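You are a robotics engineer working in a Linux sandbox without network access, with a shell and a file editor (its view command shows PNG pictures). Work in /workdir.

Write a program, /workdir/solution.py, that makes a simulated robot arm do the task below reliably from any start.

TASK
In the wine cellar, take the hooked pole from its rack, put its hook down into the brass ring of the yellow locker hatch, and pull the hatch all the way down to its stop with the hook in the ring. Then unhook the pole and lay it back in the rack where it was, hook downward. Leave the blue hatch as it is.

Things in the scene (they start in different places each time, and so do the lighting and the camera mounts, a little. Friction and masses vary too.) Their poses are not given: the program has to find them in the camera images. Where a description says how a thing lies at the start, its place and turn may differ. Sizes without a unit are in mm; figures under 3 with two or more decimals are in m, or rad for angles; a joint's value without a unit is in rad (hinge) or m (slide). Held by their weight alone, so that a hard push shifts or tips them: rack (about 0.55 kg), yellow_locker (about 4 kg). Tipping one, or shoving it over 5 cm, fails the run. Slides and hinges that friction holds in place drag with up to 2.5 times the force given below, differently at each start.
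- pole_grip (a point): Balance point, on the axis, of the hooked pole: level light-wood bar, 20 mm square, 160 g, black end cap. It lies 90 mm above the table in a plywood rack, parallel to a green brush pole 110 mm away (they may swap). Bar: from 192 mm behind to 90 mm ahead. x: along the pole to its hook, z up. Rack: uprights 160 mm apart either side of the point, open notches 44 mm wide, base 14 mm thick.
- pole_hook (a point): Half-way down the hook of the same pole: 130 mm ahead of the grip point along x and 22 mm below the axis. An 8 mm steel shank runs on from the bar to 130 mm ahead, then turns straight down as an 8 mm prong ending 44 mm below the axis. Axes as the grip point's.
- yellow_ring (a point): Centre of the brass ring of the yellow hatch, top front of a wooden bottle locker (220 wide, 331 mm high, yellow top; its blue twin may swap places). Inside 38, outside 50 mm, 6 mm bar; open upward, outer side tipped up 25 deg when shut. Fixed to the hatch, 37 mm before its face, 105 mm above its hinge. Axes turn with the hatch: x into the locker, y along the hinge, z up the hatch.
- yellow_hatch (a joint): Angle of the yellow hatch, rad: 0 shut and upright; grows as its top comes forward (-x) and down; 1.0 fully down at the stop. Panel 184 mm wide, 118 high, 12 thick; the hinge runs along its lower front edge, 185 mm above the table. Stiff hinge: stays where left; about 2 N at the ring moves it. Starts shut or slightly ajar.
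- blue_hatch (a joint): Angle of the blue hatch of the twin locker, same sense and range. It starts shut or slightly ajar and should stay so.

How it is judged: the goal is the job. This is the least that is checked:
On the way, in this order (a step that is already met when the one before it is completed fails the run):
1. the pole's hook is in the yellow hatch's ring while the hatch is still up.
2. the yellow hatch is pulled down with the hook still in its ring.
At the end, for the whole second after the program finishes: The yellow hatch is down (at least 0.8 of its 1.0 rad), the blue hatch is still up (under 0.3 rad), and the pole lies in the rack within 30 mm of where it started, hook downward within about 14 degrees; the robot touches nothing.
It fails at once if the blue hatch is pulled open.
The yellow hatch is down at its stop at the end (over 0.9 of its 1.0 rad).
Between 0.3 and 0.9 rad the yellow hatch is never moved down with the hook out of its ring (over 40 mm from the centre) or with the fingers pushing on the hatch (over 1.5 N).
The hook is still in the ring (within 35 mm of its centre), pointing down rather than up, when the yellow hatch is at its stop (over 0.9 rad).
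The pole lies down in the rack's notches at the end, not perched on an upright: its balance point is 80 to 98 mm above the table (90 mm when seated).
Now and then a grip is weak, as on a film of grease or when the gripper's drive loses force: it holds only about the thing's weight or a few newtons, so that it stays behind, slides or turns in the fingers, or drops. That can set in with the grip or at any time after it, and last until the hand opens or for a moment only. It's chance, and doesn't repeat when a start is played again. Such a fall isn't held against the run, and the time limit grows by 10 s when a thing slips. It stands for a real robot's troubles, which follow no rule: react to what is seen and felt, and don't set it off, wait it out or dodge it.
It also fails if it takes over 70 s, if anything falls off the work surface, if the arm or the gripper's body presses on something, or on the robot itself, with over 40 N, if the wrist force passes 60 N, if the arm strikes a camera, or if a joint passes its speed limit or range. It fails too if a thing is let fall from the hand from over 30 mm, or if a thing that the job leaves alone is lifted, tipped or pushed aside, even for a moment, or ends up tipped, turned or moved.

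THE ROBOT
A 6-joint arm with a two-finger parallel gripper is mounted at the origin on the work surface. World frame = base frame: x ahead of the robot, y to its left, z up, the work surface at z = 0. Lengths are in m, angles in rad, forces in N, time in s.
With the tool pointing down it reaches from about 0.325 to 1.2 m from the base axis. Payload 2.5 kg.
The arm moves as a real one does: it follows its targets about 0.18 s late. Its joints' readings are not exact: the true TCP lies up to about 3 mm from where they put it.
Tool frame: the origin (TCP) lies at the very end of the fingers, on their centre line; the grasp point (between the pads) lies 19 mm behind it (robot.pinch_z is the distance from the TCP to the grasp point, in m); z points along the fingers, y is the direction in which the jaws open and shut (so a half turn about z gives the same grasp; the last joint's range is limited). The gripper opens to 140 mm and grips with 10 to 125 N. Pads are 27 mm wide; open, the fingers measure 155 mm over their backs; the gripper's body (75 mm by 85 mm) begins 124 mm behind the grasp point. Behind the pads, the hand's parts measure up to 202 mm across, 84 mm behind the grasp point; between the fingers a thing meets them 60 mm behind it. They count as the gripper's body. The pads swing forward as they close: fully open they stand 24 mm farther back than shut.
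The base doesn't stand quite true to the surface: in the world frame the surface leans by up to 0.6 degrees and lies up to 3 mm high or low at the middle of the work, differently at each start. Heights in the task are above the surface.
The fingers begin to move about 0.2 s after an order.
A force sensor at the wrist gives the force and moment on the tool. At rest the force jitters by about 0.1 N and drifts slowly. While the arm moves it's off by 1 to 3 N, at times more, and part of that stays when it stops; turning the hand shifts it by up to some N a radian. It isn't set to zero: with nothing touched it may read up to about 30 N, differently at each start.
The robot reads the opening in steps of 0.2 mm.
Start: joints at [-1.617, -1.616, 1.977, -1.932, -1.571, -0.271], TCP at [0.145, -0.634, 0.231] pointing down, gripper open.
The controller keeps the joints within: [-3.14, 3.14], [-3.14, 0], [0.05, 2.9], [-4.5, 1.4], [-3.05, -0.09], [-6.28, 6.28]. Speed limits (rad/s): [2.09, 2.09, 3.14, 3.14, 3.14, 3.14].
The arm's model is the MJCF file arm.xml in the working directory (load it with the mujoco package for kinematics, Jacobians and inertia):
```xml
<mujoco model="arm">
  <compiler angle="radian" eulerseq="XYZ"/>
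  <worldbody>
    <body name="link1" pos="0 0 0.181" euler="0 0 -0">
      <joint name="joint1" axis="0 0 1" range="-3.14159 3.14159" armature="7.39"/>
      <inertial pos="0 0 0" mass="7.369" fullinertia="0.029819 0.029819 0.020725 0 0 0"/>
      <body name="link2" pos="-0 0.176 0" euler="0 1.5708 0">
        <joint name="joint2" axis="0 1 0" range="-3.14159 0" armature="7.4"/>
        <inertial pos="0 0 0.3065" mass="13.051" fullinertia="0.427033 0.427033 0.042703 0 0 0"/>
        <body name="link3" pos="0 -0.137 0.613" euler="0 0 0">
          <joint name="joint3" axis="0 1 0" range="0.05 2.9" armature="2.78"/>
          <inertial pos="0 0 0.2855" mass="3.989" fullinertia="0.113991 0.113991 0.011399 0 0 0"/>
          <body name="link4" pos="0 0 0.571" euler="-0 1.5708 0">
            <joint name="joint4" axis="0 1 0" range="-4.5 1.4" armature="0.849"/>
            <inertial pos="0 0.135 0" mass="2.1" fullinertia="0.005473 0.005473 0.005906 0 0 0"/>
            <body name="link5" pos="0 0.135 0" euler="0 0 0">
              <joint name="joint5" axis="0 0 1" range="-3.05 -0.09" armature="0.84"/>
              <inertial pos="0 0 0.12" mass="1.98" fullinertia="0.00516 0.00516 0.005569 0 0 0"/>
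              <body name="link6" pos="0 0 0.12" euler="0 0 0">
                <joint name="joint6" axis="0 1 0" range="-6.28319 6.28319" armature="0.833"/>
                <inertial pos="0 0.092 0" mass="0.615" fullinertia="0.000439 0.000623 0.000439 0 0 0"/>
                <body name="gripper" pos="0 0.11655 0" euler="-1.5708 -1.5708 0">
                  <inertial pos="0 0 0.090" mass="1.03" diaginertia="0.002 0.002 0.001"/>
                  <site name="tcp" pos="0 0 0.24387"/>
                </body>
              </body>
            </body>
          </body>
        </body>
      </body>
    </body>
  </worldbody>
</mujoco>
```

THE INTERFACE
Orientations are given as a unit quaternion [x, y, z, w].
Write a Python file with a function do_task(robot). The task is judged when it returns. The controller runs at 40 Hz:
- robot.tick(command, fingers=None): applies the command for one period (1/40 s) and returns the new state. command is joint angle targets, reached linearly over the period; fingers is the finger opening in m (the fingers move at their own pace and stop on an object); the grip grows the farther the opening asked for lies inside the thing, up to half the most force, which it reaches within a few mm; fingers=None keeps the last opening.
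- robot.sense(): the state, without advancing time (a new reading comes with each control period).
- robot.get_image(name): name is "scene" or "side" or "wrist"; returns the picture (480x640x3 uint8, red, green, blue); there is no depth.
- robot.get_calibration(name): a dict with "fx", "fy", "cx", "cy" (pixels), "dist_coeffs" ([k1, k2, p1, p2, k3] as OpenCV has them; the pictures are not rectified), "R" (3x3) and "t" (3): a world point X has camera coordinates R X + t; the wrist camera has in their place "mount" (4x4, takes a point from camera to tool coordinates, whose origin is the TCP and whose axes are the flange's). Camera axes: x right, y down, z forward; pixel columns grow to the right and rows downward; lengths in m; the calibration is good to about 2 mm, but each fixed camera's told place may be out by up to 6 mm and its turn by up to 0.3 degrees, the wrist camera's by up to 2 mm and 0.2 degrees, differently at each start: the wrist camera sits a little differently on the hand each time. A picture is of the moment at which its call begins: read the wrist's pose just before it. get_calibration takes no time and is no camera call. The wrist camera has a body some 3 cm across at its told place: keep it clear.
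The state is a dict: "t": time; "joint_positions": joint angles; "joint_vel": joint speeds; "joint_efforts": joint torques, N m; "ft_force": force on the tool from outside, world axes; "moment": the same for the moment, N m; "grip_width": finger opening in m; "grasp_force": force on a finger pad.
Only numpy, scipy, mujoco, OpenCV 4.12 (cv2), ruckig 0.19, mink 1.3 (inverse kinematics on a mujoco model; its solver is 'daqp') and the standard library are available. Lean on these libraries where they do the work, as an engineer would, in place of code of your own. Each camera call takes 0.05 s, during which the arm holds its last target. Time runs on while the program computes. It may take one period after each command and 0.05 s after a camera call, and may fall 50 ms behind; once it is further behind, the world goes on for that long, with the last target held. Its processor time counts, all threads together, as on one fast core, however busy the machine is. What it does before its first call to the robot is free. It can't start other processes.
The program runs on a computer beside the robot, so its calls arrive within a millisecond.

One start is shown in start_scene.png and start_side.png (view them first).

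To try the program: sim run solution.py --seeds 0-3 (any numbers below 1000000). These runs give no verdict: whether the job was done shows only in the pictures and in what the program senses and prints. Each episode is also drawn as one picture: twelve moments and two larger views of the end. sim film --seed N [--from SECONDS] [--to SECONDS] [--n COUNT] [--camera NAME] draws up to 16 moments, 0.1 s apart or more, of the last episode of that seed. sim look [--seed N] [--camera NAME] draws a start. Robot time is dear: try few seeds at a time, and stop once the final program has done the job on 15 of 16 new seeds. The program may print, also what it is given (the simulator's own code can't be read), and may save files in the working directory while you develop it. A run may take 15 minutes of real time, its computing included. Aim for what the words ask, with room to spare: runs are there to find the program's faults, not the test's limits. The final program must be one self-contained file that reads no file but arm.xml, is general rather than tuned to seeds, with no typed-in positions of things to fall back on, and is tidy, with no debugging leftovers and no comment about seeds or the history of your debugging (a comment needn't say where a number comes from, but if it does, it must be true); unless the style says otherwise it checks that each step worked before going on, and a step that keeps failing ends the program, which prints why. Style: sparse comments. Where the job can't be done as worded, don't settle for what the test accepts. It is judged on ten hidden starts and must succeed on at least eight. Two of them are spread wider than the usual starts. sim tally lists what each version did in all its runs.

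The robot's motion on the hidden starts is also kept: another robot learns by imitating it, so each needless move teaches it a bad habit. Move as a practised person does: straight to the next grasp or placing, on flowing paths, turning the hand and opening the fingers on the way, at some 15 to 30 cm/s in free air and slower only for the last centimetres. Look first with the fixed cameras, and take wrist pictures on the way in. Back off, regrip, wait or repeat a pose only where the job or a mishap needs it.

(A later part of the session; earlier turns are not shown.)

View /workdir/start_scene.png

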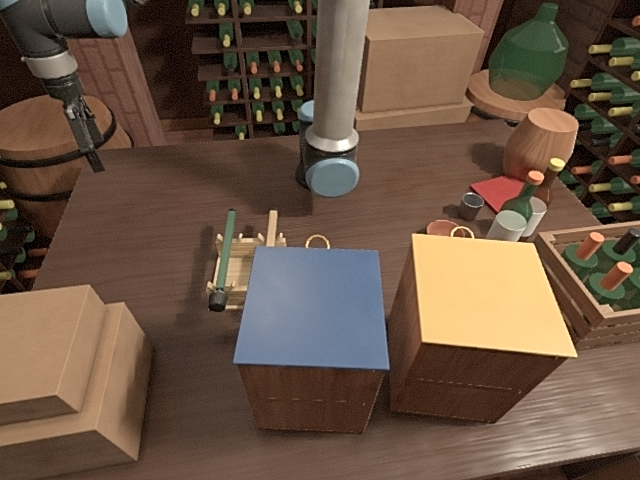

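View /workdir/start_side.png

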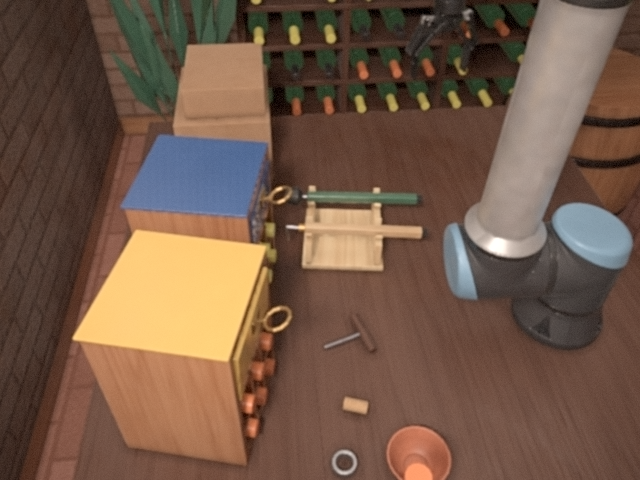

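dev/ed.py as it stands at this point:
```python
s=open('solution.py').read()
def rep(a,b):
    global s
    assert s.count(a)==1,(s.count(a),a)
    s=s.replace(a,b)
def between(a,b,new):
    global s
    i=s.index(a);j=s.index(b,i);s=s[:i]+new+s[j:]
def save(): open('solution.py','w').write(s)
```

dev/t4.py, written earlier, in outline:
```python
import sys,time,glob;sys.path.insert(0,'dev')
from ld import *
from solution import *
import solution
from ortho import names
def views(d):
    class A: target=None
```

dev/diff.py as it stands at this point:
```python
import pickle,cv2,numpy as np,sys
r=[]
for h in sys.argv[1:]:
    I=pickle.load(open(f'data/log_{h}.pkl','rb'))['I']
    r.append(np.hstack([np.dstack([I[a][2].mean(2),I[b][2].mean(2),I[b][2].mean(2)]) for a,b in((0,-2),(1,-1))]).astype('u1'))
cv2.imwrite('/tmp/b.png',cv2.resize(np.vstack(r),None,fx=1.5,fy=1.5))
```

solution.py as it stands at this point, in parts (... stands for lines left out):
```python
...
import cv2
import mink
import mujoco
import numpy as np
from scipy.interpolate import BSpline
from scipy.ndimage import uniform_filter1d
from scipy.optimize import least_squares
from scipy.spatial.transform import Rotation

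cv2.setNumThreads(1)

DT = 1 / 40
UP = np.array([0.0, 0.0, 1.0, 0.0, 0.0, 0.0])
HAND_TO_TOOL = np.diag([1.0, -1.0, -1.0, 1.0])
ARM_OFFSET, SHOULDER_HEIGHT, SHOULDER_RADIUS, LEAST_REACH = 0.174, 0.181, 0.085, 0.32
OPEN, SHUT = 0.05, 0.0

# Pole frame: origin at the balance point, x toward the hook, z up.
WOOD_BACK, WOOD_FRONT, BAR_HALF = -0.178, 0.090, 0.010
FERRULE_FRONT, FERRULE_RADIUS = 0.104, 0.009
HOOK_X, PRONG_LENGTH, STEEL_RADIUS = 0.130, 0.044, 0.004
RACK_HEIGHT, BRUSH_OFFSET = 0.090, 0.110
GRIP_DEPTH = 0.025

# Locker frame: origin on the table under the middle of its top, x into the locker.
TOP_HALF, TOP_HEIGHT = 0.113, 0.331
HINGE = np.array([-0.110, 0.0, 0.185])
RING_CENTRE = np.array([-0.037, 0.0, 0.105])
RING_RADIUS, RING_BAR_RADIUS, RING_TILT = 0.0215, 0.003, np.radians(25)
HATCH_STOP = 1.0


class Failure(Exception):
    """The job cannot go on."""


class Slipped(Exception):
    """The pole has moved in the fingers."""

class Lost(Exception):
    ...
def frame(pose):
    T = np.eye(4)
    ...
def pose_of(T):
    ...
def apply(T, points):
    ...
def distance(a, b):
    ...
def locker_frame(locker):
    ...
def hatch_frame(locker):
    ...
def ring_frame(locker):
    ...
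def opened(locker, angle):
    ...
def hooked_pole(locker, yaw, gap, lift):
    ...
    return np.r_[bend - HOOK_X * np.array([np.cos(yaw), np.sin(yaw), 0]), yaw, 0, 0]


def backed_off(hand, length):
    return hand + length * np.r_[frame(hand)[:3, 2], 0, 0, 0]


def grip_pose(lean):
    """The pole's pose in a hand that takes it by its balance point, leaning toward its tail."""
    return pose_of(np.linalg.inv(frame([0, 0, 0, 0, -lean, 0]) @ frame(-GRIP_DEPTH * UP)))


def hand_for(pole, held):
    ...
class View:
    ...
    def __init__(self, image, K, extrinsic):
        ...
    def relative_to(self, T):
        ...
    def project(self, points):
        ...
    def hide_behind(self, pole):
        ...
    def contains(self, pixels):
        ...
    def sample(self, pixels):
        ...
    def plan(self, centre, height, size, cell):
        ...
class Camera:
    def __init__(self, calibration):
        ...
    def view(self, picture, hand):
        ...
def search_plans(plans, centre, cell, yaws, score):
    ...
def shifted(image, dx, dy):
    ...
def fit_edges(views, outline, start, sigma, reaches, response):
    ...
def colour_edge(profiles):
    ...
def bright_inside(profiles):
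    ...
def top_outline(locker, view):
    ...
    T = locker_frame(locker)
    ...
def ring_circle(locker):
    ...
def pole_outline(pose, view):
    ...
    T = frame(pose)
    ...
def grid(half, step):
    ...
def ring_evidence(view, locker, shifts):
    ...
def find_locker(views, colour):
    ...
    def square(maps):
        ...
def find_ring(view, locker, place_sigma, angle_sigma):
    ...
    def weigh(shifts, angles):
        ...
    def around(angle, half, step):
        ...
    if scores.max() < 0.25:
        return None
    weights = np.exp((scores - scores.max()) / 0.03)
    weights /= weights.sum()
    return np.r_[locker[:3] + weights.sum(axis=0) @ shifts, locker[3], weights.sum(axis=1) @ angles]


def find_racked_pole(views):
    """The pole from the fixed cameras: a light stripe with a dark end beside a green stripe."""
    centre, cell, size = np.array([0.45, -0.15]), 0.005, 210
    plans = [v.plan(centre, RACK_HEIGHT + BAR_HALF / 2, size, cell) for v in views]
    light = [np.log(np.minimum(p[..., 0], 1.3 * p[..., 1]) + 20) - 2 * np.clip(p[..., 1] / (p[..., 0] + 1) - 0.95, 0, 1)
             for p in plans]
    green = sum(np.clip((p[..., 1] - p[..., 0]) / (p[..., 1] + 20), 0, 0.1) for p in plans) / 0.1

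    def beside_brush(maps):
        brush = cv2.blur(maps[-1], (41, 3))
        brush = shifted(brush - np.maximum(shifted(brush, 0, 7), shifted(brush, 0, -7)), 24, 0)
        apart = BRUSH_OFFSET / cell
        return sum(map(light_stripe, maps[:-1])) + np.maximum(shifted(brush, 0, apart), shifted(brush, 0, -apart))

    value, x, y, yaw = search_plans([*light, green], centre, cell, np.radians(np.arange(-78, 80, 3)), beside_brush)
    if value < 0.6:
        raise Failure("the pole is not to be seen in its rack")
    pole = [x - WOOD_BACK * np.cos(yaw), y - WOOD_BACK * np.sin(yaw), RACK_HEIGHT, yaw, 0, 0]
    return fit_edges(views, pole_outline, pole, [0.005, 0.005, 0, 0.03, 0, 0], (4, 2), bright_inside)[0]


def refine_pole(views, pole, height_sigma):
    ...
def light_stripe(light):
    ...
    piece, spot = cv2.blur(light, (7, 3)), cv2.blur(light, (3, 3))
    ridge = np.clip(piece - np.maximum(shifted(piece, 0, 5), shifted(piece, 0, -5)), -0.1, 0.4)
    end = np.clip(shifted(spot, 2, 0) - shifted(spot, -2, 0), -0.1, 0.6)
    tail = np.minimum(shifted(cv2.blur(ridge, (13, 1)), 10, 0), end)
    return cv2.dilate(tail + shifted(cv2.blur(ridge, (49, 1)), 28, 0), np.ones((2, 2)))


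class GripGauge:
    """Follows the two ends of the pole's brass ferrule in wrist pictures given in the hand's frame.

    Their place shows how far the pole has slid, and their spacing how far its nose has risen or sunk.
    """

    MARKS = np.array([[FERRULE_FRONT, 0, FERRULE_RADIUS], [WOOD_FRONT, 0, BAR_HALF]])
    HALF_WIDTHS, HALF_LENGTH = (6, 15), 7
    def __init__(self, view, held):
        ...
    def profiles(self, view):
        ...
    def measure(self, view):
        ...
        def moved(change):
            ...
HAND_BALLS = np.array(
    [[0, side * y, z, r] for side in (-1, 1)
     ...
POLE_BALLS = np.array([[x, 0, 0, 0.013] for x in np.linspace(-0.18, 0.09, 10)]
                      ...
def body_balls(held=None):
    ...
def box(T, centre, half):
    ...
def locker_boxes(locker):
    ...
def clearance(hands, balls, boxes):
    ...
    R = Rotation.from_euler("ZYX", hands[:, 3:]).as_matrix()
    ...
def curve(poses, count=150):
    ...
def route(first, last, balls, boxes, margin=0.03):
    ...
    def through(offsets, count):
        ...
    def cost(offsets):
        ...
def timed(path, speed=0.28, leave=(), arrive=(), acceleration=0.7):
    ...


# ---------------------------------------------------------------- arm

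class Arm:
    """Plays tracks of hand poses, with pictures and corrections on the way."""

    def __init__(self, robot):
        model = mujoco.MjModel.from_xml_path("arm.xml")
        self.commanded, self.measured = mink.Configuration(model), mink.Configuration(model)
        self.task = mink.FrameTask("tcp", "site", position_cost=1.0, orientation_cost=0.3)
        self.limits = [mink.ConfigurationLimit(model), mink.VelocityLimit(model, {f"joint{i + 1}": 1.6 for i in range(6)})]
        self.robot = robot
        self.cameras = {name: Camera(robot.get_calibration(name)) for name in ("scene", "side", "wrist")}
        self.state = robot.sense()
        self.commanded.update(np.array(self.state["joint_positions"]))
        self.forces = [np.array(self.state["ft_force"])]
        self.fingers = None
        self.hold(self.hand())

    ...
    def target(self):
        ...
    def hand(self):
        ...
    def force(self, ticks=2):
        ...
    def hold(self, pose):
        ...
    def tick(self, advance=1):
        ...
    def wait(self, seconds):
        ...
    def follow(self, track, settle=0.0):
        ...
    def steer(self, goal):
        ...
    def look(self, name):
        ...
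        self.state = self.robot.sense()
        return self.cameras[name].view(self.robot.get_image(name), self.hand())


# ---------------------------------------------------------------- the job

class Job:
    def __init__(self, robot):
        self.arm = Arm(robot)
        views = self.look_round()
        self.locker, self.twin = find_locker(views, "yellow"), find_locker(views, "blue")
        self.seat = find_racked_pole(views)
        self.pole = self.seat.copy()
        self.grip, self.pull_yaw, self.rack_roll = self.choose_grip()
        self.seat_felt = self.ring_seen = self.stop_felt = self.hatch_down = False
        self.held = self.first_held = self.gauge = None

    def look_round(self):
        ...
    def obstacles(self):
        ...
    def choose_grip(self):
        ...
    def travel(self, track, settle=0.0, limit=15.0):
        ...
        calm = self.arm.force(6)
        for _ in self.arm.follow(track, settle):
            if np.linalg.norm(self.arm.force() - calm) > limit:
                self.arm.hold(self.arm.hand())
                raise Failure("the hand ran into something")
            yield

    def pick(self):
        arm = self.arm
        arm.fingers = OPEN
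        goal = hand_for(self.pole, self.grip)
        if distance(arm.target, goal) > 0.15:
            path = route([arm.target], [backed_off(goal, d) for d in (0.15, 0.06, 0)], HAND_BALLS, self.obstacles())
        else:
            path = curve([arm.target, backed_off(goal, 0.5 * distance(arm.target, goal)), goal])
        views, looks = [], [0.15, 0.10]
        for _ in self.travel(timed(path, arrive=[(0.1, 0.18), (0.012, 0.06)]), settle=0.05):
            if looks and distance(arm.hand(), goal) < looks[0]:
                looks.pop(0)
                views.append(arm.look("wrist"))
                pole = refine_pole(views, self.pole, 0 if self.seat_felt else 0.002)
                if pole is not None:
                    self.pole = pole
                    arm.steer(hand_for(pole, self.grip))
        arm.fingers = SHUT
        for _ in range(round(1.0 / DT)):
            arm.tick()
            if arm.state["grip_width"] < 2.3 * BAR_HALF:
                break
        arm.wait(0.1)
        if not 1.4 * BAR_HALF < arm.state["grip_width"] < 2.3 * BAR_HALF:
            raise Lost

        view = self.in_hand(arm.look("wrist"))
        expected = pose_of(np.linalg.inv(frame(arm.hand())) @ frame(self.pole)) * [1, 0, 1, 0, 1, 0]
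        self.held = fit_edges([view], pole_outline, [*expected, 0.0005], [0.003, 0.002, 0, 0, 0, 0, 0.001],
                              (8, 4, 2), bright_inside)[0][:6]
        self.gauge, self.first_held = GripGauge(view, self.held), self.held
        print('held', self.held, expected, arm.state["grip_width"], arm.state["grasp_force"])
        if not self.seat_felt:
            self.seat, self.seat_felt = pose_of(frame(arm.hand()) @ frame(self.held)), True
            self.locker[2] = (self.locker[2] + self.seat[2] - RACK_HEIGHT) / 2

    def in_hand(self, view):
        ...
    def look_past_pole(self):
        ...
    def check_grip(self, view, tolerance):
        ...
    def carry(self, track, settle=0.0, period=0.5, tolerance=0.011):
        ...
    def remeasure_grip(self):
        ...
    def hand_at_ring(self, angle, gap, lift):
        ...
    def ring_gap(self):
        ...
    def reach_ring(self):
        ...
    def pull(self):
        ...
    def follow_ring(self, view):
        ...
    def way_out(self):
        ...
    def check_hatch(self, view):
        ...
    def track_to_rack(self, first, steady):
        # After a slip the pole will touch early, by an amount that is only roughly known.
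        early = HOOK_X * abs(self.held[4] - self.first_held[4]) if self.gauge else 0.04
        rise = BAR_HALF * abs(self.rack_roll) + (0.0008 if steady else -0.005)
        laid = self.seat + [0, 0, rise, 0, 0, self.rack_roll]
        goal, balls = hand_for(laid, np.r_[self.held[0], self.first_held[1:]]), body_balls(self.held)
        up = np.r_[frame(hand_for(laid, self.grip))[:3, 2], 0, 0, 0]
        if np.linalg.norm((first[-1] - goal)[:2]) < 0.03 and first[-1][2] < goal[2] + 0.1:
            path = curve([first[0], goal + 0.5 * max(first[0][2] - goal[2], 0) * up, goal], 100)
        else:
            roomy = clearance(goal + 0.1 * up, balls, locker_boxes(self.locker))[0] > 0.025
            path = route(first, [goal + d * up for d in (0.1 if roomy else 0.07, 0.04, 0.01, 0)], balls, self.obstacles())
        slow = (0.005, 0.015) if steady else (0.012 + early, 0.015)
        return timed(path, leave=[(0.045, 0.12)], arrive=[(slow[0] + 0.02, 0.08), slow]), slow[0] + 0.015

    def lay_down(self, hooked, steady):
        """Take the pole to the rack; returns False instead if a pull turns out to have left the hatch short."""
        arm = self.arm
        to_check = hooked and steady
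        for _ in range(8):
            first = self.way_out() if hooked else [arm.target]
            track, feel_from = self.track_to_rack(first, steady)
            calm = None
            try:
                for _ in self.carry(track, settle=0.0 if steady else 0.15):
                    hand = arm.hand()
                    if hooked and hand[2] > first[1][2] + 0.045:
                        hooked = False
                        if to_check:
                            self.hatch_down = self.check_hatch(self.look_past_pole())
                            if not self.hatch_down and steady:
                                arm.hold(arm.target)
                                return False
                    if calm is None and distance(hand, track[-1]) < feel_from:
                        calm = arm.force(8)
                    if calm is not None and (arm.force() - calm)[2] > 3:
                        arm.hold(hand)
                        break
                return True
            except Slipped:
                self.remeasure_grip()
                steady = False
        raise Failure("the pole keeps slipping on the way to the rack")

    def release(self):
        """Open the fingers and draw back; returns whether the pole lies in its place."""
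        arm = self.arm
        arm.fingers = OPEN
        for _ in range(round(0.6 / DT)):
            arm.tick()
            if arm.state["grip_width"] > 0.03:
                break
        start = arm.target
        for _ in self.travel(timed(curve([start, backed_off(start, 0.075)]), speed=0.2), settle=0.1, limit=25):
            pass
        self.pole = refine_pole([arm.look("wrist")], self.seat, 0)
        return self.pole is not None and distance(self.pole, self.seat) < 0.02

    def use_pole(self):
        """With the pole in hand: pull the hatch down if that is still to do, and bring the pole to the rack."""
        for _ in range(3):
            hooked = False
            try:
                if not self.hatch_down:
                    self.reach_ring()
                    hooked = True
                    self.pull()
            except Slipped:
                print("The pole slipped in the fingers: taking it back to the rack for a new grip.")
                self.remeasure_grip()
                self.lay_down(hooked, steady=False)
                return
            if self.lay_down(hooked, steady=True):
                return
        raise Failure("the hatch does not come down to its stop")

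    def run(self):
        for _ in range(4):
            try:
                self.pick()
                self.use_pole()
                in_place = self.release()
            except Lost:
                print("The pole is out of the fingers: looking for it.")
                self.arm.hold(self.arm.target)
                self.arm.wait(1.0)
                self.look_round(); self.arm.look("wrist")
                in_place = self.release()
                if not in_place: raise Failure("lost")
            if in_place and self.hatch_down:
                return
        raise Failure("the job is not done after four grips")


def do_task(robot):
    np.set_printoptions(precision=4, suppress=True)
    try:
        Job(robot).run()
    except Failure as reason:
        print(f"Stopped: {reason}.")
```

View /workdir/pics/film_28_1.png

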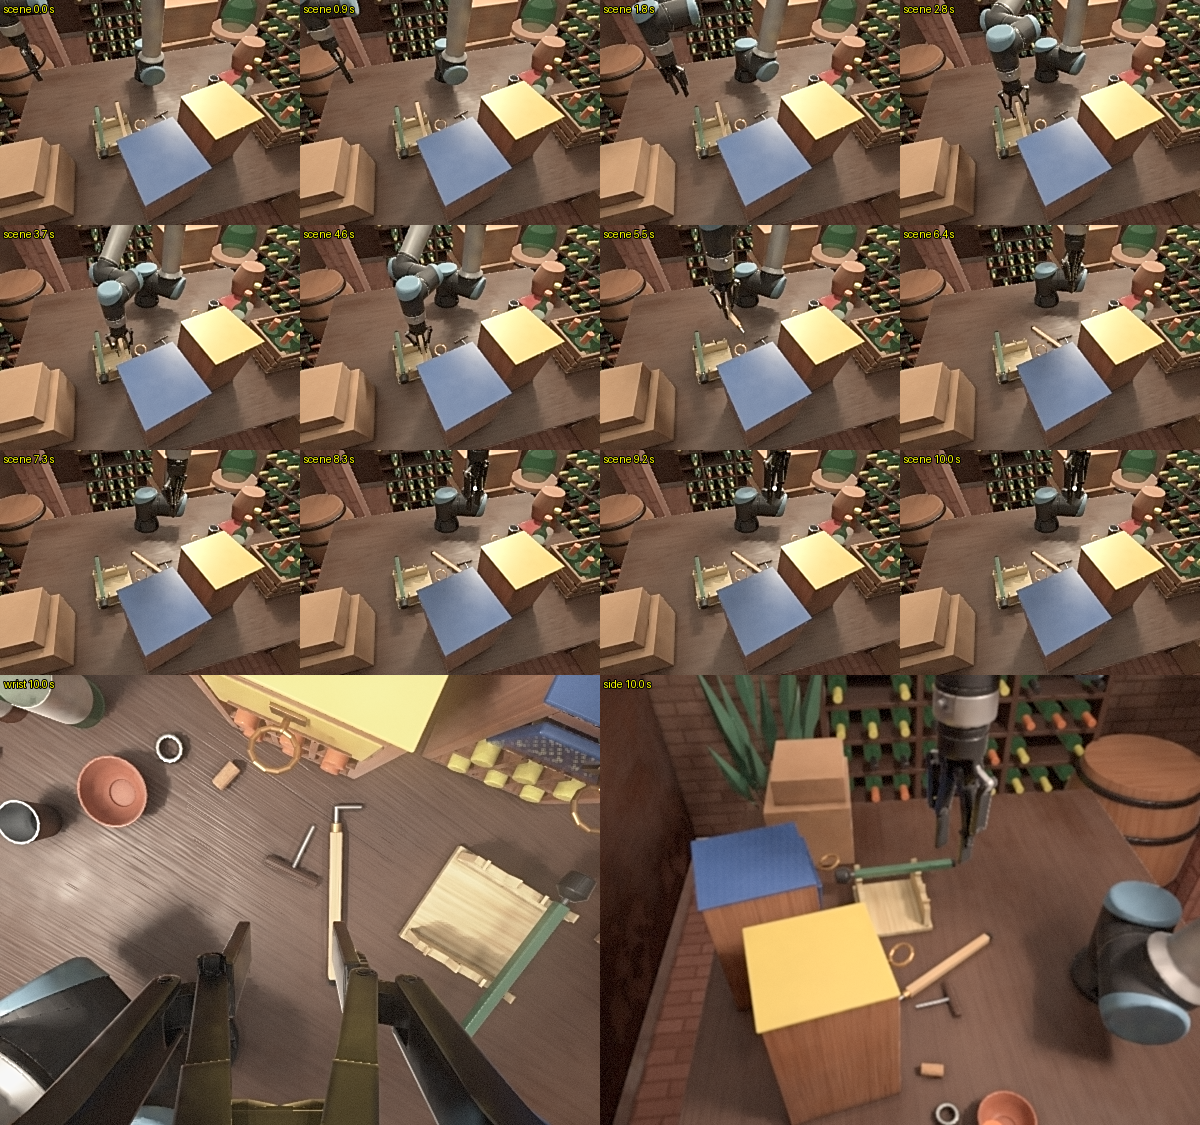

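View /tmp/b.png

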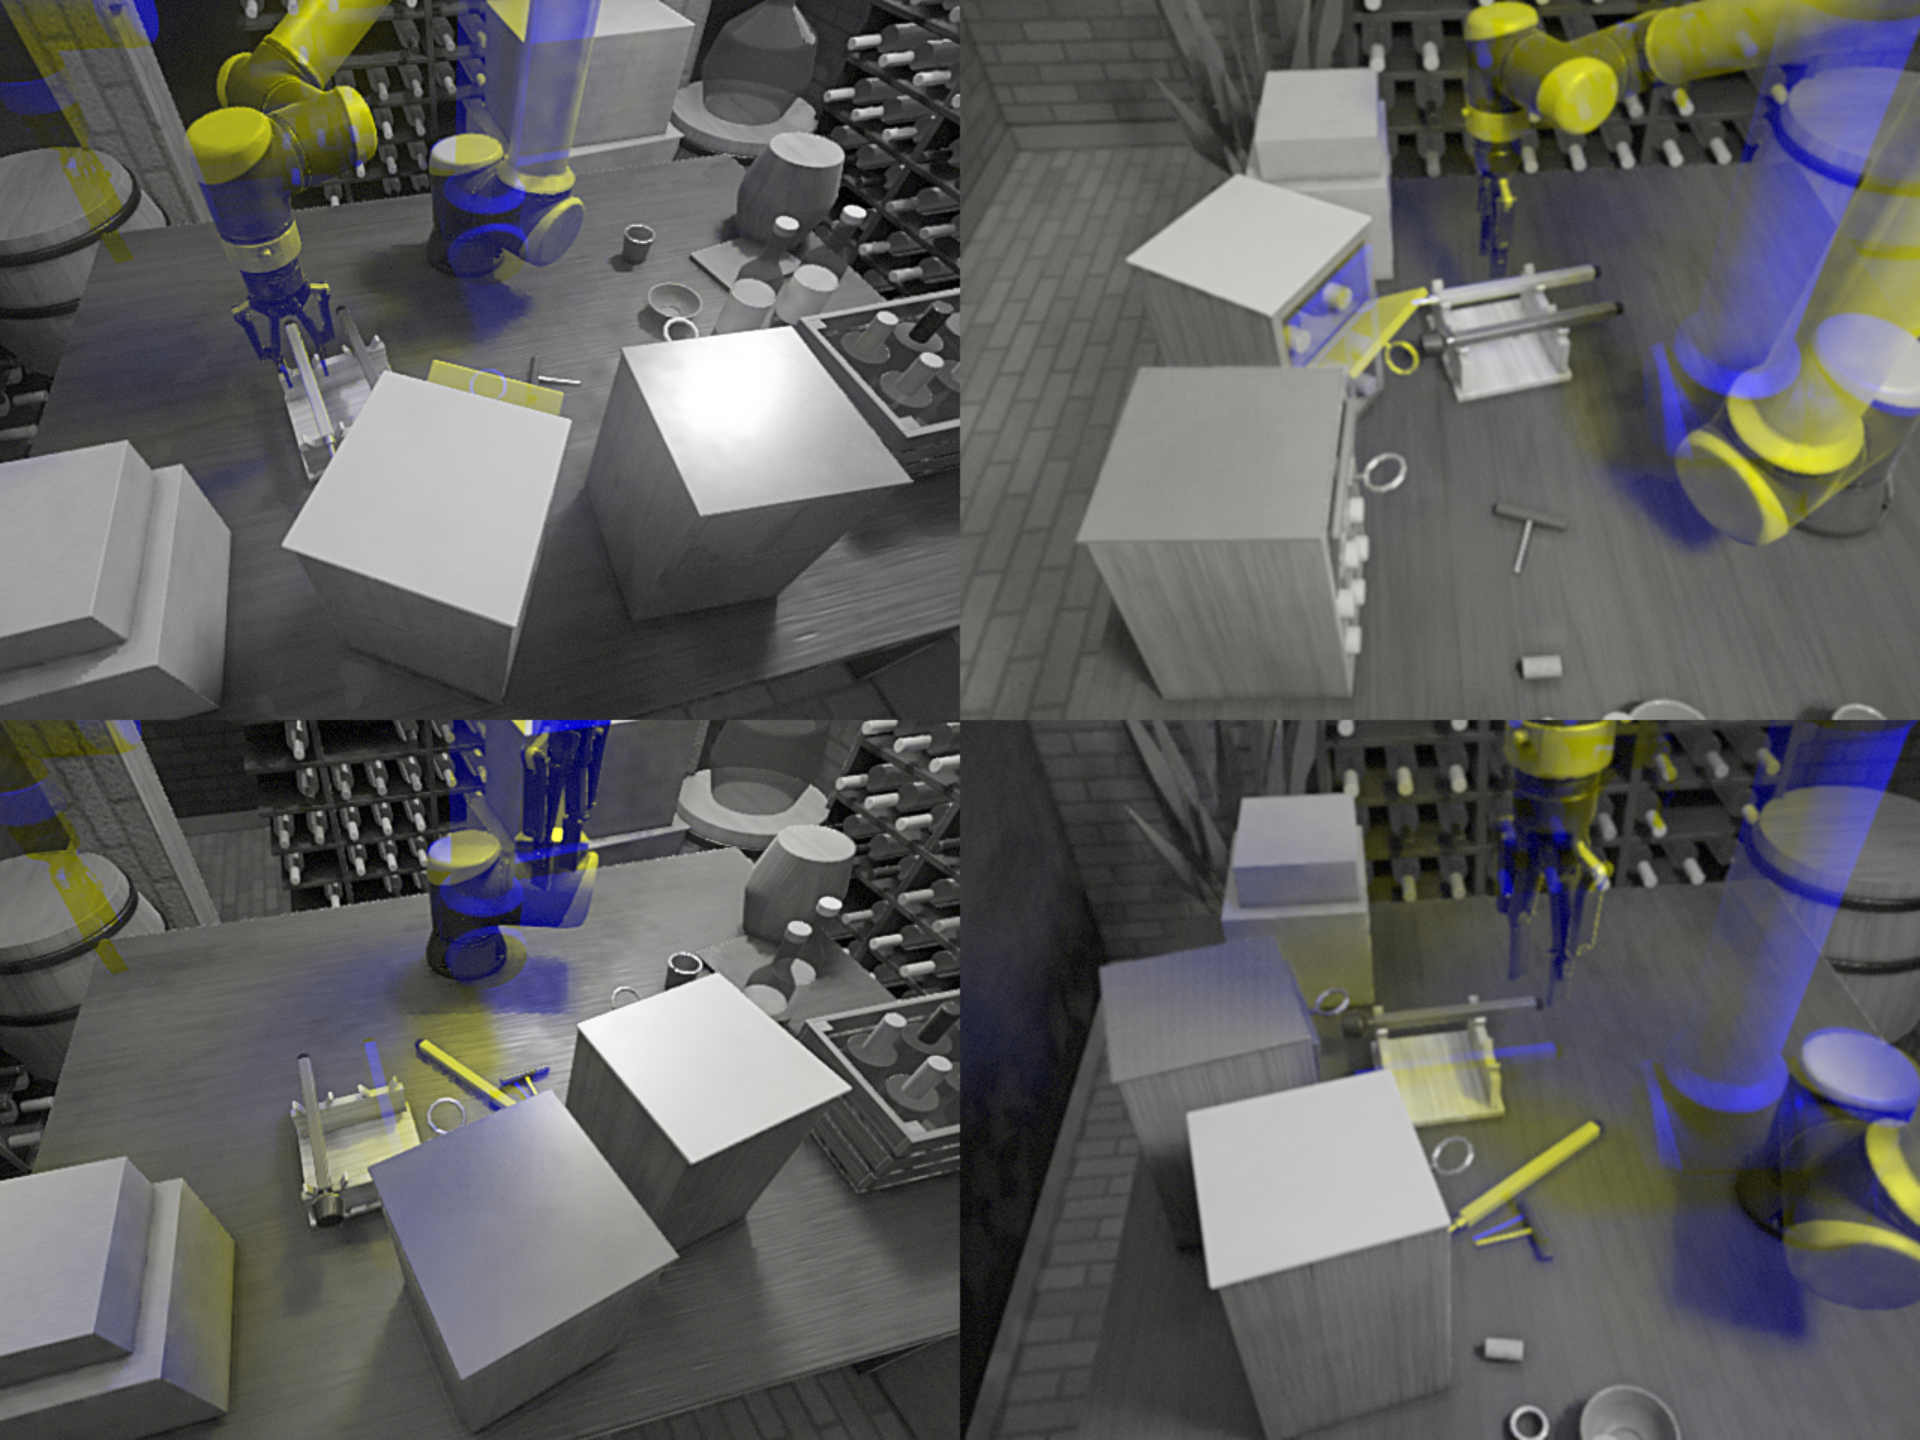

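```bash
cd /workdir; python - <<'E'
import sys;sys.path.insert(0,'dev')
from ed import *
rep("OPEN, SHUT = 0.05, 0.0","OPEN, SHUT = 0.045, 0.0")
rep("def grip_pose(lean):","def grip_pose(lean, depth=GRIP_DEPTH):")
rep("frame(-GRIP_DEPTH * UP)","frame(-depth * UP)")
between("def find_racked_pole","class GripGauge",'''def lightness(plan):
    red, green = plan[..., 0], plan[..., 1]
    return np.log(np.minimum(red, 1.3 * green) + 20) - 2 * np.clip(green / (red + 1) - 0.95, 0, 1)


def light_stripe(light):
    """For each cell of a 5 mm map, how well the pole's wood would fit if it began there and ran along x."""
    piece, spot = cv2.blur(light, (7, 3)), cv2.blur(light, (3, 3))
    ridge = np.clip(piece - np.maximum(shifted(piece, 0, 5), shifted(piece, 0, -5)), -0.1, 0.4)
    end = np.clip(shifted(spot, 2, 0) - shifted(spot, -2, 0), -0.1, 0.6)
    tail = np.minimum(shifted(cv2.blur(ridge, (13, 1)), 10, 0), end)
    return cv2.dilate(tail + shifted(cv2.blur(ridge, (49, 1)), 28, 0), np.ones((2, 2)))


def pole_from_tail(x, y, z, yaw, pitch=0.0):
    return np.r_[apply(frame([x, y, z, yaw, pitch, 0]), [-WOOD_BACK, 0, 0]), yaw, pitch, 0]


def find_racked_pole(views):
    """The pole from the fixed cameras: a light stripe with a dark end beside a green stripe."""
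    centre, cell, size = np.array([0.45, -0.15]), 0.005, 210
    plans = [v.plan(centre, RACK_HEIGHT + BAR_HALF / 2, size, cell) for v in views]
    green = sum(np.clip((p[..., 1] - p[..., 0]) / (p[..., 1] + 20), 0, 0.1) for p in plans) / 0.1

    def beside_brush(maps):
        brush = cv2.blur(maps[-1], (41, 3))
        brush = shifted(brush - np.maximum(shifted(brush, 0, 7), shifted(brush, 0, -7)), 24, 0)
        apart = BRUSH_OFFSET / cell
        return sum(map(light_stripe, maps[:-1])) + np.maximum(shifted(brush, 0, apart), shifted(brush, 0, -apart))

    yaws = np.radians(np.arange(-78, 80, 3))
    value, x, y, yaw = search_plans([*map(lightness, plans), green], centre, cell, yaws, beside_brush)
    print('pole score', value)
    if value < 0.6:
        raise Failure("the pole is not to be seen in its rack")
    return fit_edges(views, pole_outline, pole_from_tail(x, y, RACK_HEIGHT, yaw), [0.005, 0.005, 0, 0.03, 0, 0],
                     (4, 2), bright_inside)[0]


def find_fallen_pole(wrist, views, first_views, hand):
    """Roughly where a light stripe has appeared below the hand since the first pictures."""
    centre, cell, size = hand[:2], 0.005, 170
    found = []
    for height in (BAR_HALF, 0.05, RACK_HEIGHT, 0.125):
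        def light(view):
            return lightness(view.plan(centre, height + BAR_HALF / 2, size, cell))

        plans = [light(wrist), *(light(now) - light(first) for now, first in zip(views, first_views))]
        value, x, y, yaw = search_plans(plans, centre, cell, hand[3] + np.radians(np.arange(-80, 81, 4)),
                                        lambda maps: sum(map(light_stripe, maps)))
        found.append((value, x, y, height, yaw))
    print('fallen', np.round(found, 3))
    if max(found)[0] < 0.5:
        raise Failure("the pole fell and is not to be seen lying anywhere")
    return pole_from_tail(*max(found)[1:])


def fit_pole(views, pole, height_sigma=0.0, pitch_sigma=0.0):
    """A lying pole's pose corrected from wrist pictures, and the share of its outline that is seen there."""
    sigma = [0.006, 0.006, height_sigma, 0.03, pitch_sigma, 0, 0.002]
    pose, on = fit_edges(views, pole_outline, [*pole, 0.0005], sigma, (16, 8, 4, 2), bright_inside)
    return pose[:6], on.mean()


def prong_side(view, pole):
    """1 or -1 if a wrist picture shows the prong lying out to the pole's left or right, otherwise 0."""
    scores = {}
    for side in (1, -1):
        x, y = np.meshgrid(HOOK_X + np.arange(-0.013, 0.0131, 0.001), side * np.linspace(0.012, 0.04, 12))
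        patch = view.sample(view.project(apply(frame(pole), np.dstack([x, y, 0 * x]))))
        blue = cv2.blur(patch[..., 2] - 0.6 * patch[..., 0], (3, 1))
        ridge = blue[:, 7:-7] - np.maximum(blue[:, :-14], blue[:, 14:])
        scores[side] = np.percentile(ridge, 25, axis=0).max()
    print('prong', scores)
    side = max(scores, key=scores.get)
    return side if scores[side] > 9 else 0


''')
rep("""        views = self.look_round()
        self.locker, self.twin = find_locker(views, "yellow"), find_locker(views, "blue")
        self.seat = find_racked_pole(views)
        self.pole = self.seat.copy()
""","""        self.first_views = views = self.look_round()
        self.locker, self.twin = find_locker(views, "yellow"), find_locker(views, "blue")
        self.seat = find_racked_pole(views)
        self.pole, self.side = self.seat.copy(), 0
""")
between("    def pick(self)","        arm.fingers = SHUT",'''    def move(self, path, settle=0.0, **pace):
        for _ in self.travel(timed(path, **pace), settle):
            pass

    def path_to(self, goal, above):
        """For the empty hand: down onto the goal along the fingers, from `above` it."""
        start = self.arm.target
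        if distance(start, goal) < 0.15:
            return curve([start, backed_off(goal, 0.6 * distance(start, goal)), goal])
        return route([start], [backed_off(goal, d * above) for d in (1, 0.4, 0)], HAND_BALLS, self.obstacles())

    def pick(self, grip):
        arm = self.arm
        arm.fingers = OPEN
        goal = hand_for(self.pole, grip)
        views, looks, calm = [], [0.15, 0.10], None
        for _ in self.travel(timed(self.path_to(goal, 0.15), arrive=[(0.1, 0.18), (0.012, 0.06)]), settle=0.05):
            left = distance(arm.hand(), arm.track[-1])
            if looks and left < looks[0]:
                looks = [look for look in looks if look < left]
                views.append(arm.look("wrist"))
                pole, seen = fit_pole(views, self.pole, height_sigma=0 if self.seat_felt else 0.002)
                print('refine', pole - self.pole, seen)
                if seen > POLE_SEEN:
                    self.pole = pole
                    arm.steer(hand_for(pole, grip))
            if left > 0.02 or calm is None:
                calm = arm.force(6)
            elif (arm.force() - calm)[2] > 5:
                arm.hold(backed_off(arm.hand(), 0.002))
                break
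''')
rep("HATCH_STOP = 1.0\n","HATCH_STOP = 1.0\n\nPOLE_SEEN = 0.35\n")
rep("        laid = self.seat + [0, 0, rise, 0, 0, self.rack_roll]\n","        laid = pose_of(frame(self.seat) @ frame([0, -0.9 * BAR_HALF * self.side, rise, 0, 0, self.rack_roll]))\n")
rep("        if np.linalg.norm((first[-1] - goal)[:2]) < 0.03 and first[-1][2] < goal[2] + 0.1:","        if len(first) == 1 and np.linalg.norm((first[0] - goal)[:2]) < 0.012:")
rep("def lay_down(self, hooked, steady):","def lay_down(self, hooked, steady, lift=0.0):")
rep("            first = self.way_out() if hooked else [arm.target]\n","""            lift = max(floor + lift - arm.target[2], 0) if lift else 0
            first = self.way_out() if hooked else [arm.target + d * lift * UP for d in ((0, 0.3, 1) if lift else (0,))]
""")
between("    def lay_down","    def use_pole",'''    def lay_down(self, hooked, steady, rise_to=0.0):
        """Take the pole to the rack; returns False instead if a pull turns out to have left the hatch short."""
        arm = self.arm
        for _ in range(8):
            lift = rise_to - arm.target[2]
            first = self.way_out() if hooked else [arm.target]
            if lift > 0:
                first, rise_to = [arm.target + share * lift * UP for share in (0, 0.3, 1)], 0.0
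            track, feel_from = self.track_to_rack(first, steady)
            calm = None
            try:
                for _ in self.carry(track, settle=0.0 if steady else 0.15):
                    hand = arm.hand()
                    if hooked and hand[2] > first[1][2] + 0.045:
                        hooked = False
                        self.hatch_down = self.check_hatch(self.look_past_pole())
                        if steady and not self.hatch_down:
                            arm.hold(arm.target)
                            return False
                    if calm is None and distance(hand, track[-1]) < feel_from:
                        calm = arm.force(8)
                    if calm is not None and (arm.force() - calm)[2] > 3:
                        arm.hold(hand)
                        break
                return True
            except Slipped:
                self.remeasure_grip()
                steady = False
        raise Failure("the pole keeps slipping on the way to the rack")

    def release(self):
        arm = self.arm
        arm.fingers = OPEN
        for _ in range(round(0.6 / DT)):
            arm.tick()
            if arm.state["grip_width"] > 0.03:
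                break
        if arm.target[2] < self.seat[2] + 0.05:
            self.move(curve([arm.target, backed_off(arm.target, 0.075)]), settle=0.1, speed=0.2)

    def in_rack(self, pole):
        along, across, height, yaw, pitch, _ = np.abs(pose_of(np.linalg.inv(frame(self.seat)) @ frame(pole)))
        return along < 0.012 and across < 0.016 and height < 0.006 and yaw < 0.15 and pitch < 0.06

    def locate_pole(self):
        """Find the pole once it is out of the hand: in the rack, or else wherever it has fallen."""
        arm = self.arm
        view = arm.look("wrist")
        self.pole, seen = fit_pole([view], self.seat)
        print('laid', self.pole - self.seat, seen)
        if seen < 0.5 or not self.in_rack(self.pole):
            arm.wait(0.5)
            rough = find_fallen_pole(arm.look("wrist"), self.look_round(), self.first_views, arm.hand())
            for height in (0.17, 0.25, 0.35):
                stands = [pose_of(frame(rough) @ frame([-0.02, y, height, 0, 0, 0])) for y in (-0.05, 0.05)]
                if clearance(stands, HAND_BALLS, self.obstacles()).min() > 0.02:
                    break
            stands.sort(key=lambda stand: distance(stand, arm.target))
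            views = []
            for stand in stands:
                self.move(route([arm.target], [stand], HAND_BALLS, self.obstacles()), settle=0.1)
                views.append(arm.look("wrist"))
            tail = apply(frame(rough), [WOOD_BACK, 0, 0])
            guesses = [pole_from_tail(*tail + rise * UP[:3], rough[3], pitch)
                       for rise in (0, -0.02, 0.02) for pitch in (0, -0.15, 0.15, -0.3, 0.3)]
            self.pole, seen = max((fit_pole(views, guess, 0.01, 0.06) for guess in guesses if guess[2] > 0),
                                  key=lambda fit: fit[1])
            print('found', self.pole, seen)
            if seen < POLE_SEEN:
                raise Failure("the pole fell and its pose cannot be made out")
            view = views[-1]
        self.side = prong_side(view, self.pole)

    def fetch(self):
        """Bring a fallen pole back to the rack, whichever face it lies on."""
        depth = 0.006 if self.pole[2] < 0.06 else 0.012
        grips = [grip_pose(lean, depth) for lean in (0, 0.25, -0.25, 0.5)]
        room = clearance([hand_for(self.pole, grip) for grip in grips], HAND_BALLS, self.obstacles()[:-1])
        if room.max() < 0:
            raise Failure("the pole fell where the hand cannot reach it")
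        self.pick(grips[np.argmax(np.minimum(room, 0.015))])
        self.lay_down(hooked=False, steady=False, rise_to=max(0.17, self.pole[2] + 0.08))

    def tip_over(self):
        """Roll a pole that lies on its side in the rack hook down, by pressing a fingertip on its prong."""
        arm = self.arm
        arm.fingers = SHUT
        tips = [pose_of(frame(self.pole) @ frame([HOOK_X, 0.038 * self.side, -0.022, yaw, pitch, 0]))
                for pitch in (0, -0.3) for yaw in (0, -1.2 * self.side, 1.2 * self.side)]
        tip = tips[np.argmax(np.minimum(clearance(tips, HAND_BALLS, self.obstacles()[:-1]), 0.015))]
        start = arm.target
        self.move(curve([start, tip + 0.1 * UP, tip + 0.05 * UP, tip]), settle=0.3, arrive=[(0.035, 0.04)])
        arm.fingers = OPEN
        self.move(curve([tip, tip + 0.1 * UP, start]), settle=0.1)

''')
between("    def run(self)","def do_task",'''    def run(self):
        for _ in range(7):
            try:
                if not self.in_rack(self.pole):
                    print("The pole is not in its place: fetching it.")
                    self.fetch()
                    self.release()
                elif self.side:
                    print("The pole lies on its side: turning it hook down.")
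                    self.tip_over()
                elif self.hatch_down:
                    return
                else:
                    self.pick(self.grip)
                    self.use_pole()
                    self.release()
            except Lost:
                print("The pole is out of the fingers: looking for it.")
                self.arm.hold(self.arm.target)
                self.release()
            self.locate_pole()
        raise Failure("the pole could not be kept in hand and put back")


''')
rep("""        arm.fingers = OPEN
        self.move(curve([tip, tip + 0.1 * UP, start]), settle=0.1)""","""        self.move(curve([tip, tip + 0.1 * UP, start]), settle=0.1)
        arm.fingers = OPEN
        arm.wait(0.4)""")
rep("    def __init__(self, robot):\n        self.arm","    def __init__(self, robot):\n        self.arm")
save()
E
cat > dev/t12.py <<'E'
import sys;sys.path.insert(0,'dev')
from t4 import *
for h in '42e124 21054c d404d8 d52b83 86249a 8f7ec0 42e3a7'.split():
    d=pickle.load(open(f'data/log_{h}.pkl','rb'));V=views(d);p=find_racked_pole(V[:2])
    v=[v for v,i in zip(V,d['I']) if i[0]=='wrist'][-1];p,s=fit_pole([v],p);print(h,s,prong_side(v,p))
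d=pickle.load(open(f'data/log_25225f.pkl','rb'));V=views(d);print([(i[0],round(i[1]['t'],1)) for i in d['I']])
t=time.process_time();H=pose_of(fk(d['I'][-4][1]['joint_positions'])@HAND_TO_TOOL)
r=find_fallen_pole(V[-4],V[-6:-4],V[:2],H);print(r,time.process_time()-t)
p,s=fit_pole(V[-4:-2],r,.01,.06);print(p,s,prong_side(V[-4],p))
E
python dev/t12.py
```

```text
pole score 2.3854169845581055
prong {1: np.float32(-1.199447), -1: np.float32(-0.5065422)}
42e124 0.8428571428571429 0
pole score 2.3282952308654785
prong {1: np.float32(-1.8883791), -1: np.float32(-1.5953135)}
21054c 0.75 0
pole score 1.2148103713989258
prong {1: np.float32(-1.2764635), -1: np.float32(-1.6325498)}
d404d8 0.6928571428571428 0
pole score 1.437838077545166
prong {1: np.float32(-2.5477533), -1: np.float32(-0.8777013)}
d52b83 0.6285714285714286 0
pole score 3.095456600189209
prong {1: np.float32(-0.4243981), -1: np.float32(-0.5258117)}
86249a 0.7357142857142858 0
pole score 2.500842571258545
prong {1: np.float32(-0.0814116), -1: np.float32(0.31503797)}
8f7ec0 0.7428571428571429 0
pole score 2.65590238571167
prong {1: np.float32(-1.4060067), -1: np.float32(-1.8209627)}
42e3a7 0.6714285714285714 0
[('scene', 0.0), ('side', 0.1), ('wrist', 2.6), ('wrist', 3.0), ('wrist', 4.0), ('wrist', 4.6), ('wrist', 5.2), ('wrist', 5.7), ('scene', 7.2), ('side', 7.3), ('wrist', 7.3), ('wrist', 8.6), ('scene', 8.7), ('side', 8.7)]
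fallen [[ 1.989  0.277 -0.153  0.01   0.661]
 [ 1.374  0.295 -0.115  0.05   0.592]
 [ 0.593  0.288 -0.093  0.09   0.661]
 [ 0.83   0.062  0.073  0.125 -0.037]]
[ 0.4171 -0.0434  0.01    0.6614  0.      0.    ] 0.2676678690000003
prong {1: np.float32(-1.7693057), -1: np.float32(44.47024)}
[ 0.4194 -0.0511  0.0156  0.5975 -0.0038  0.    ] 0.825 -1
```

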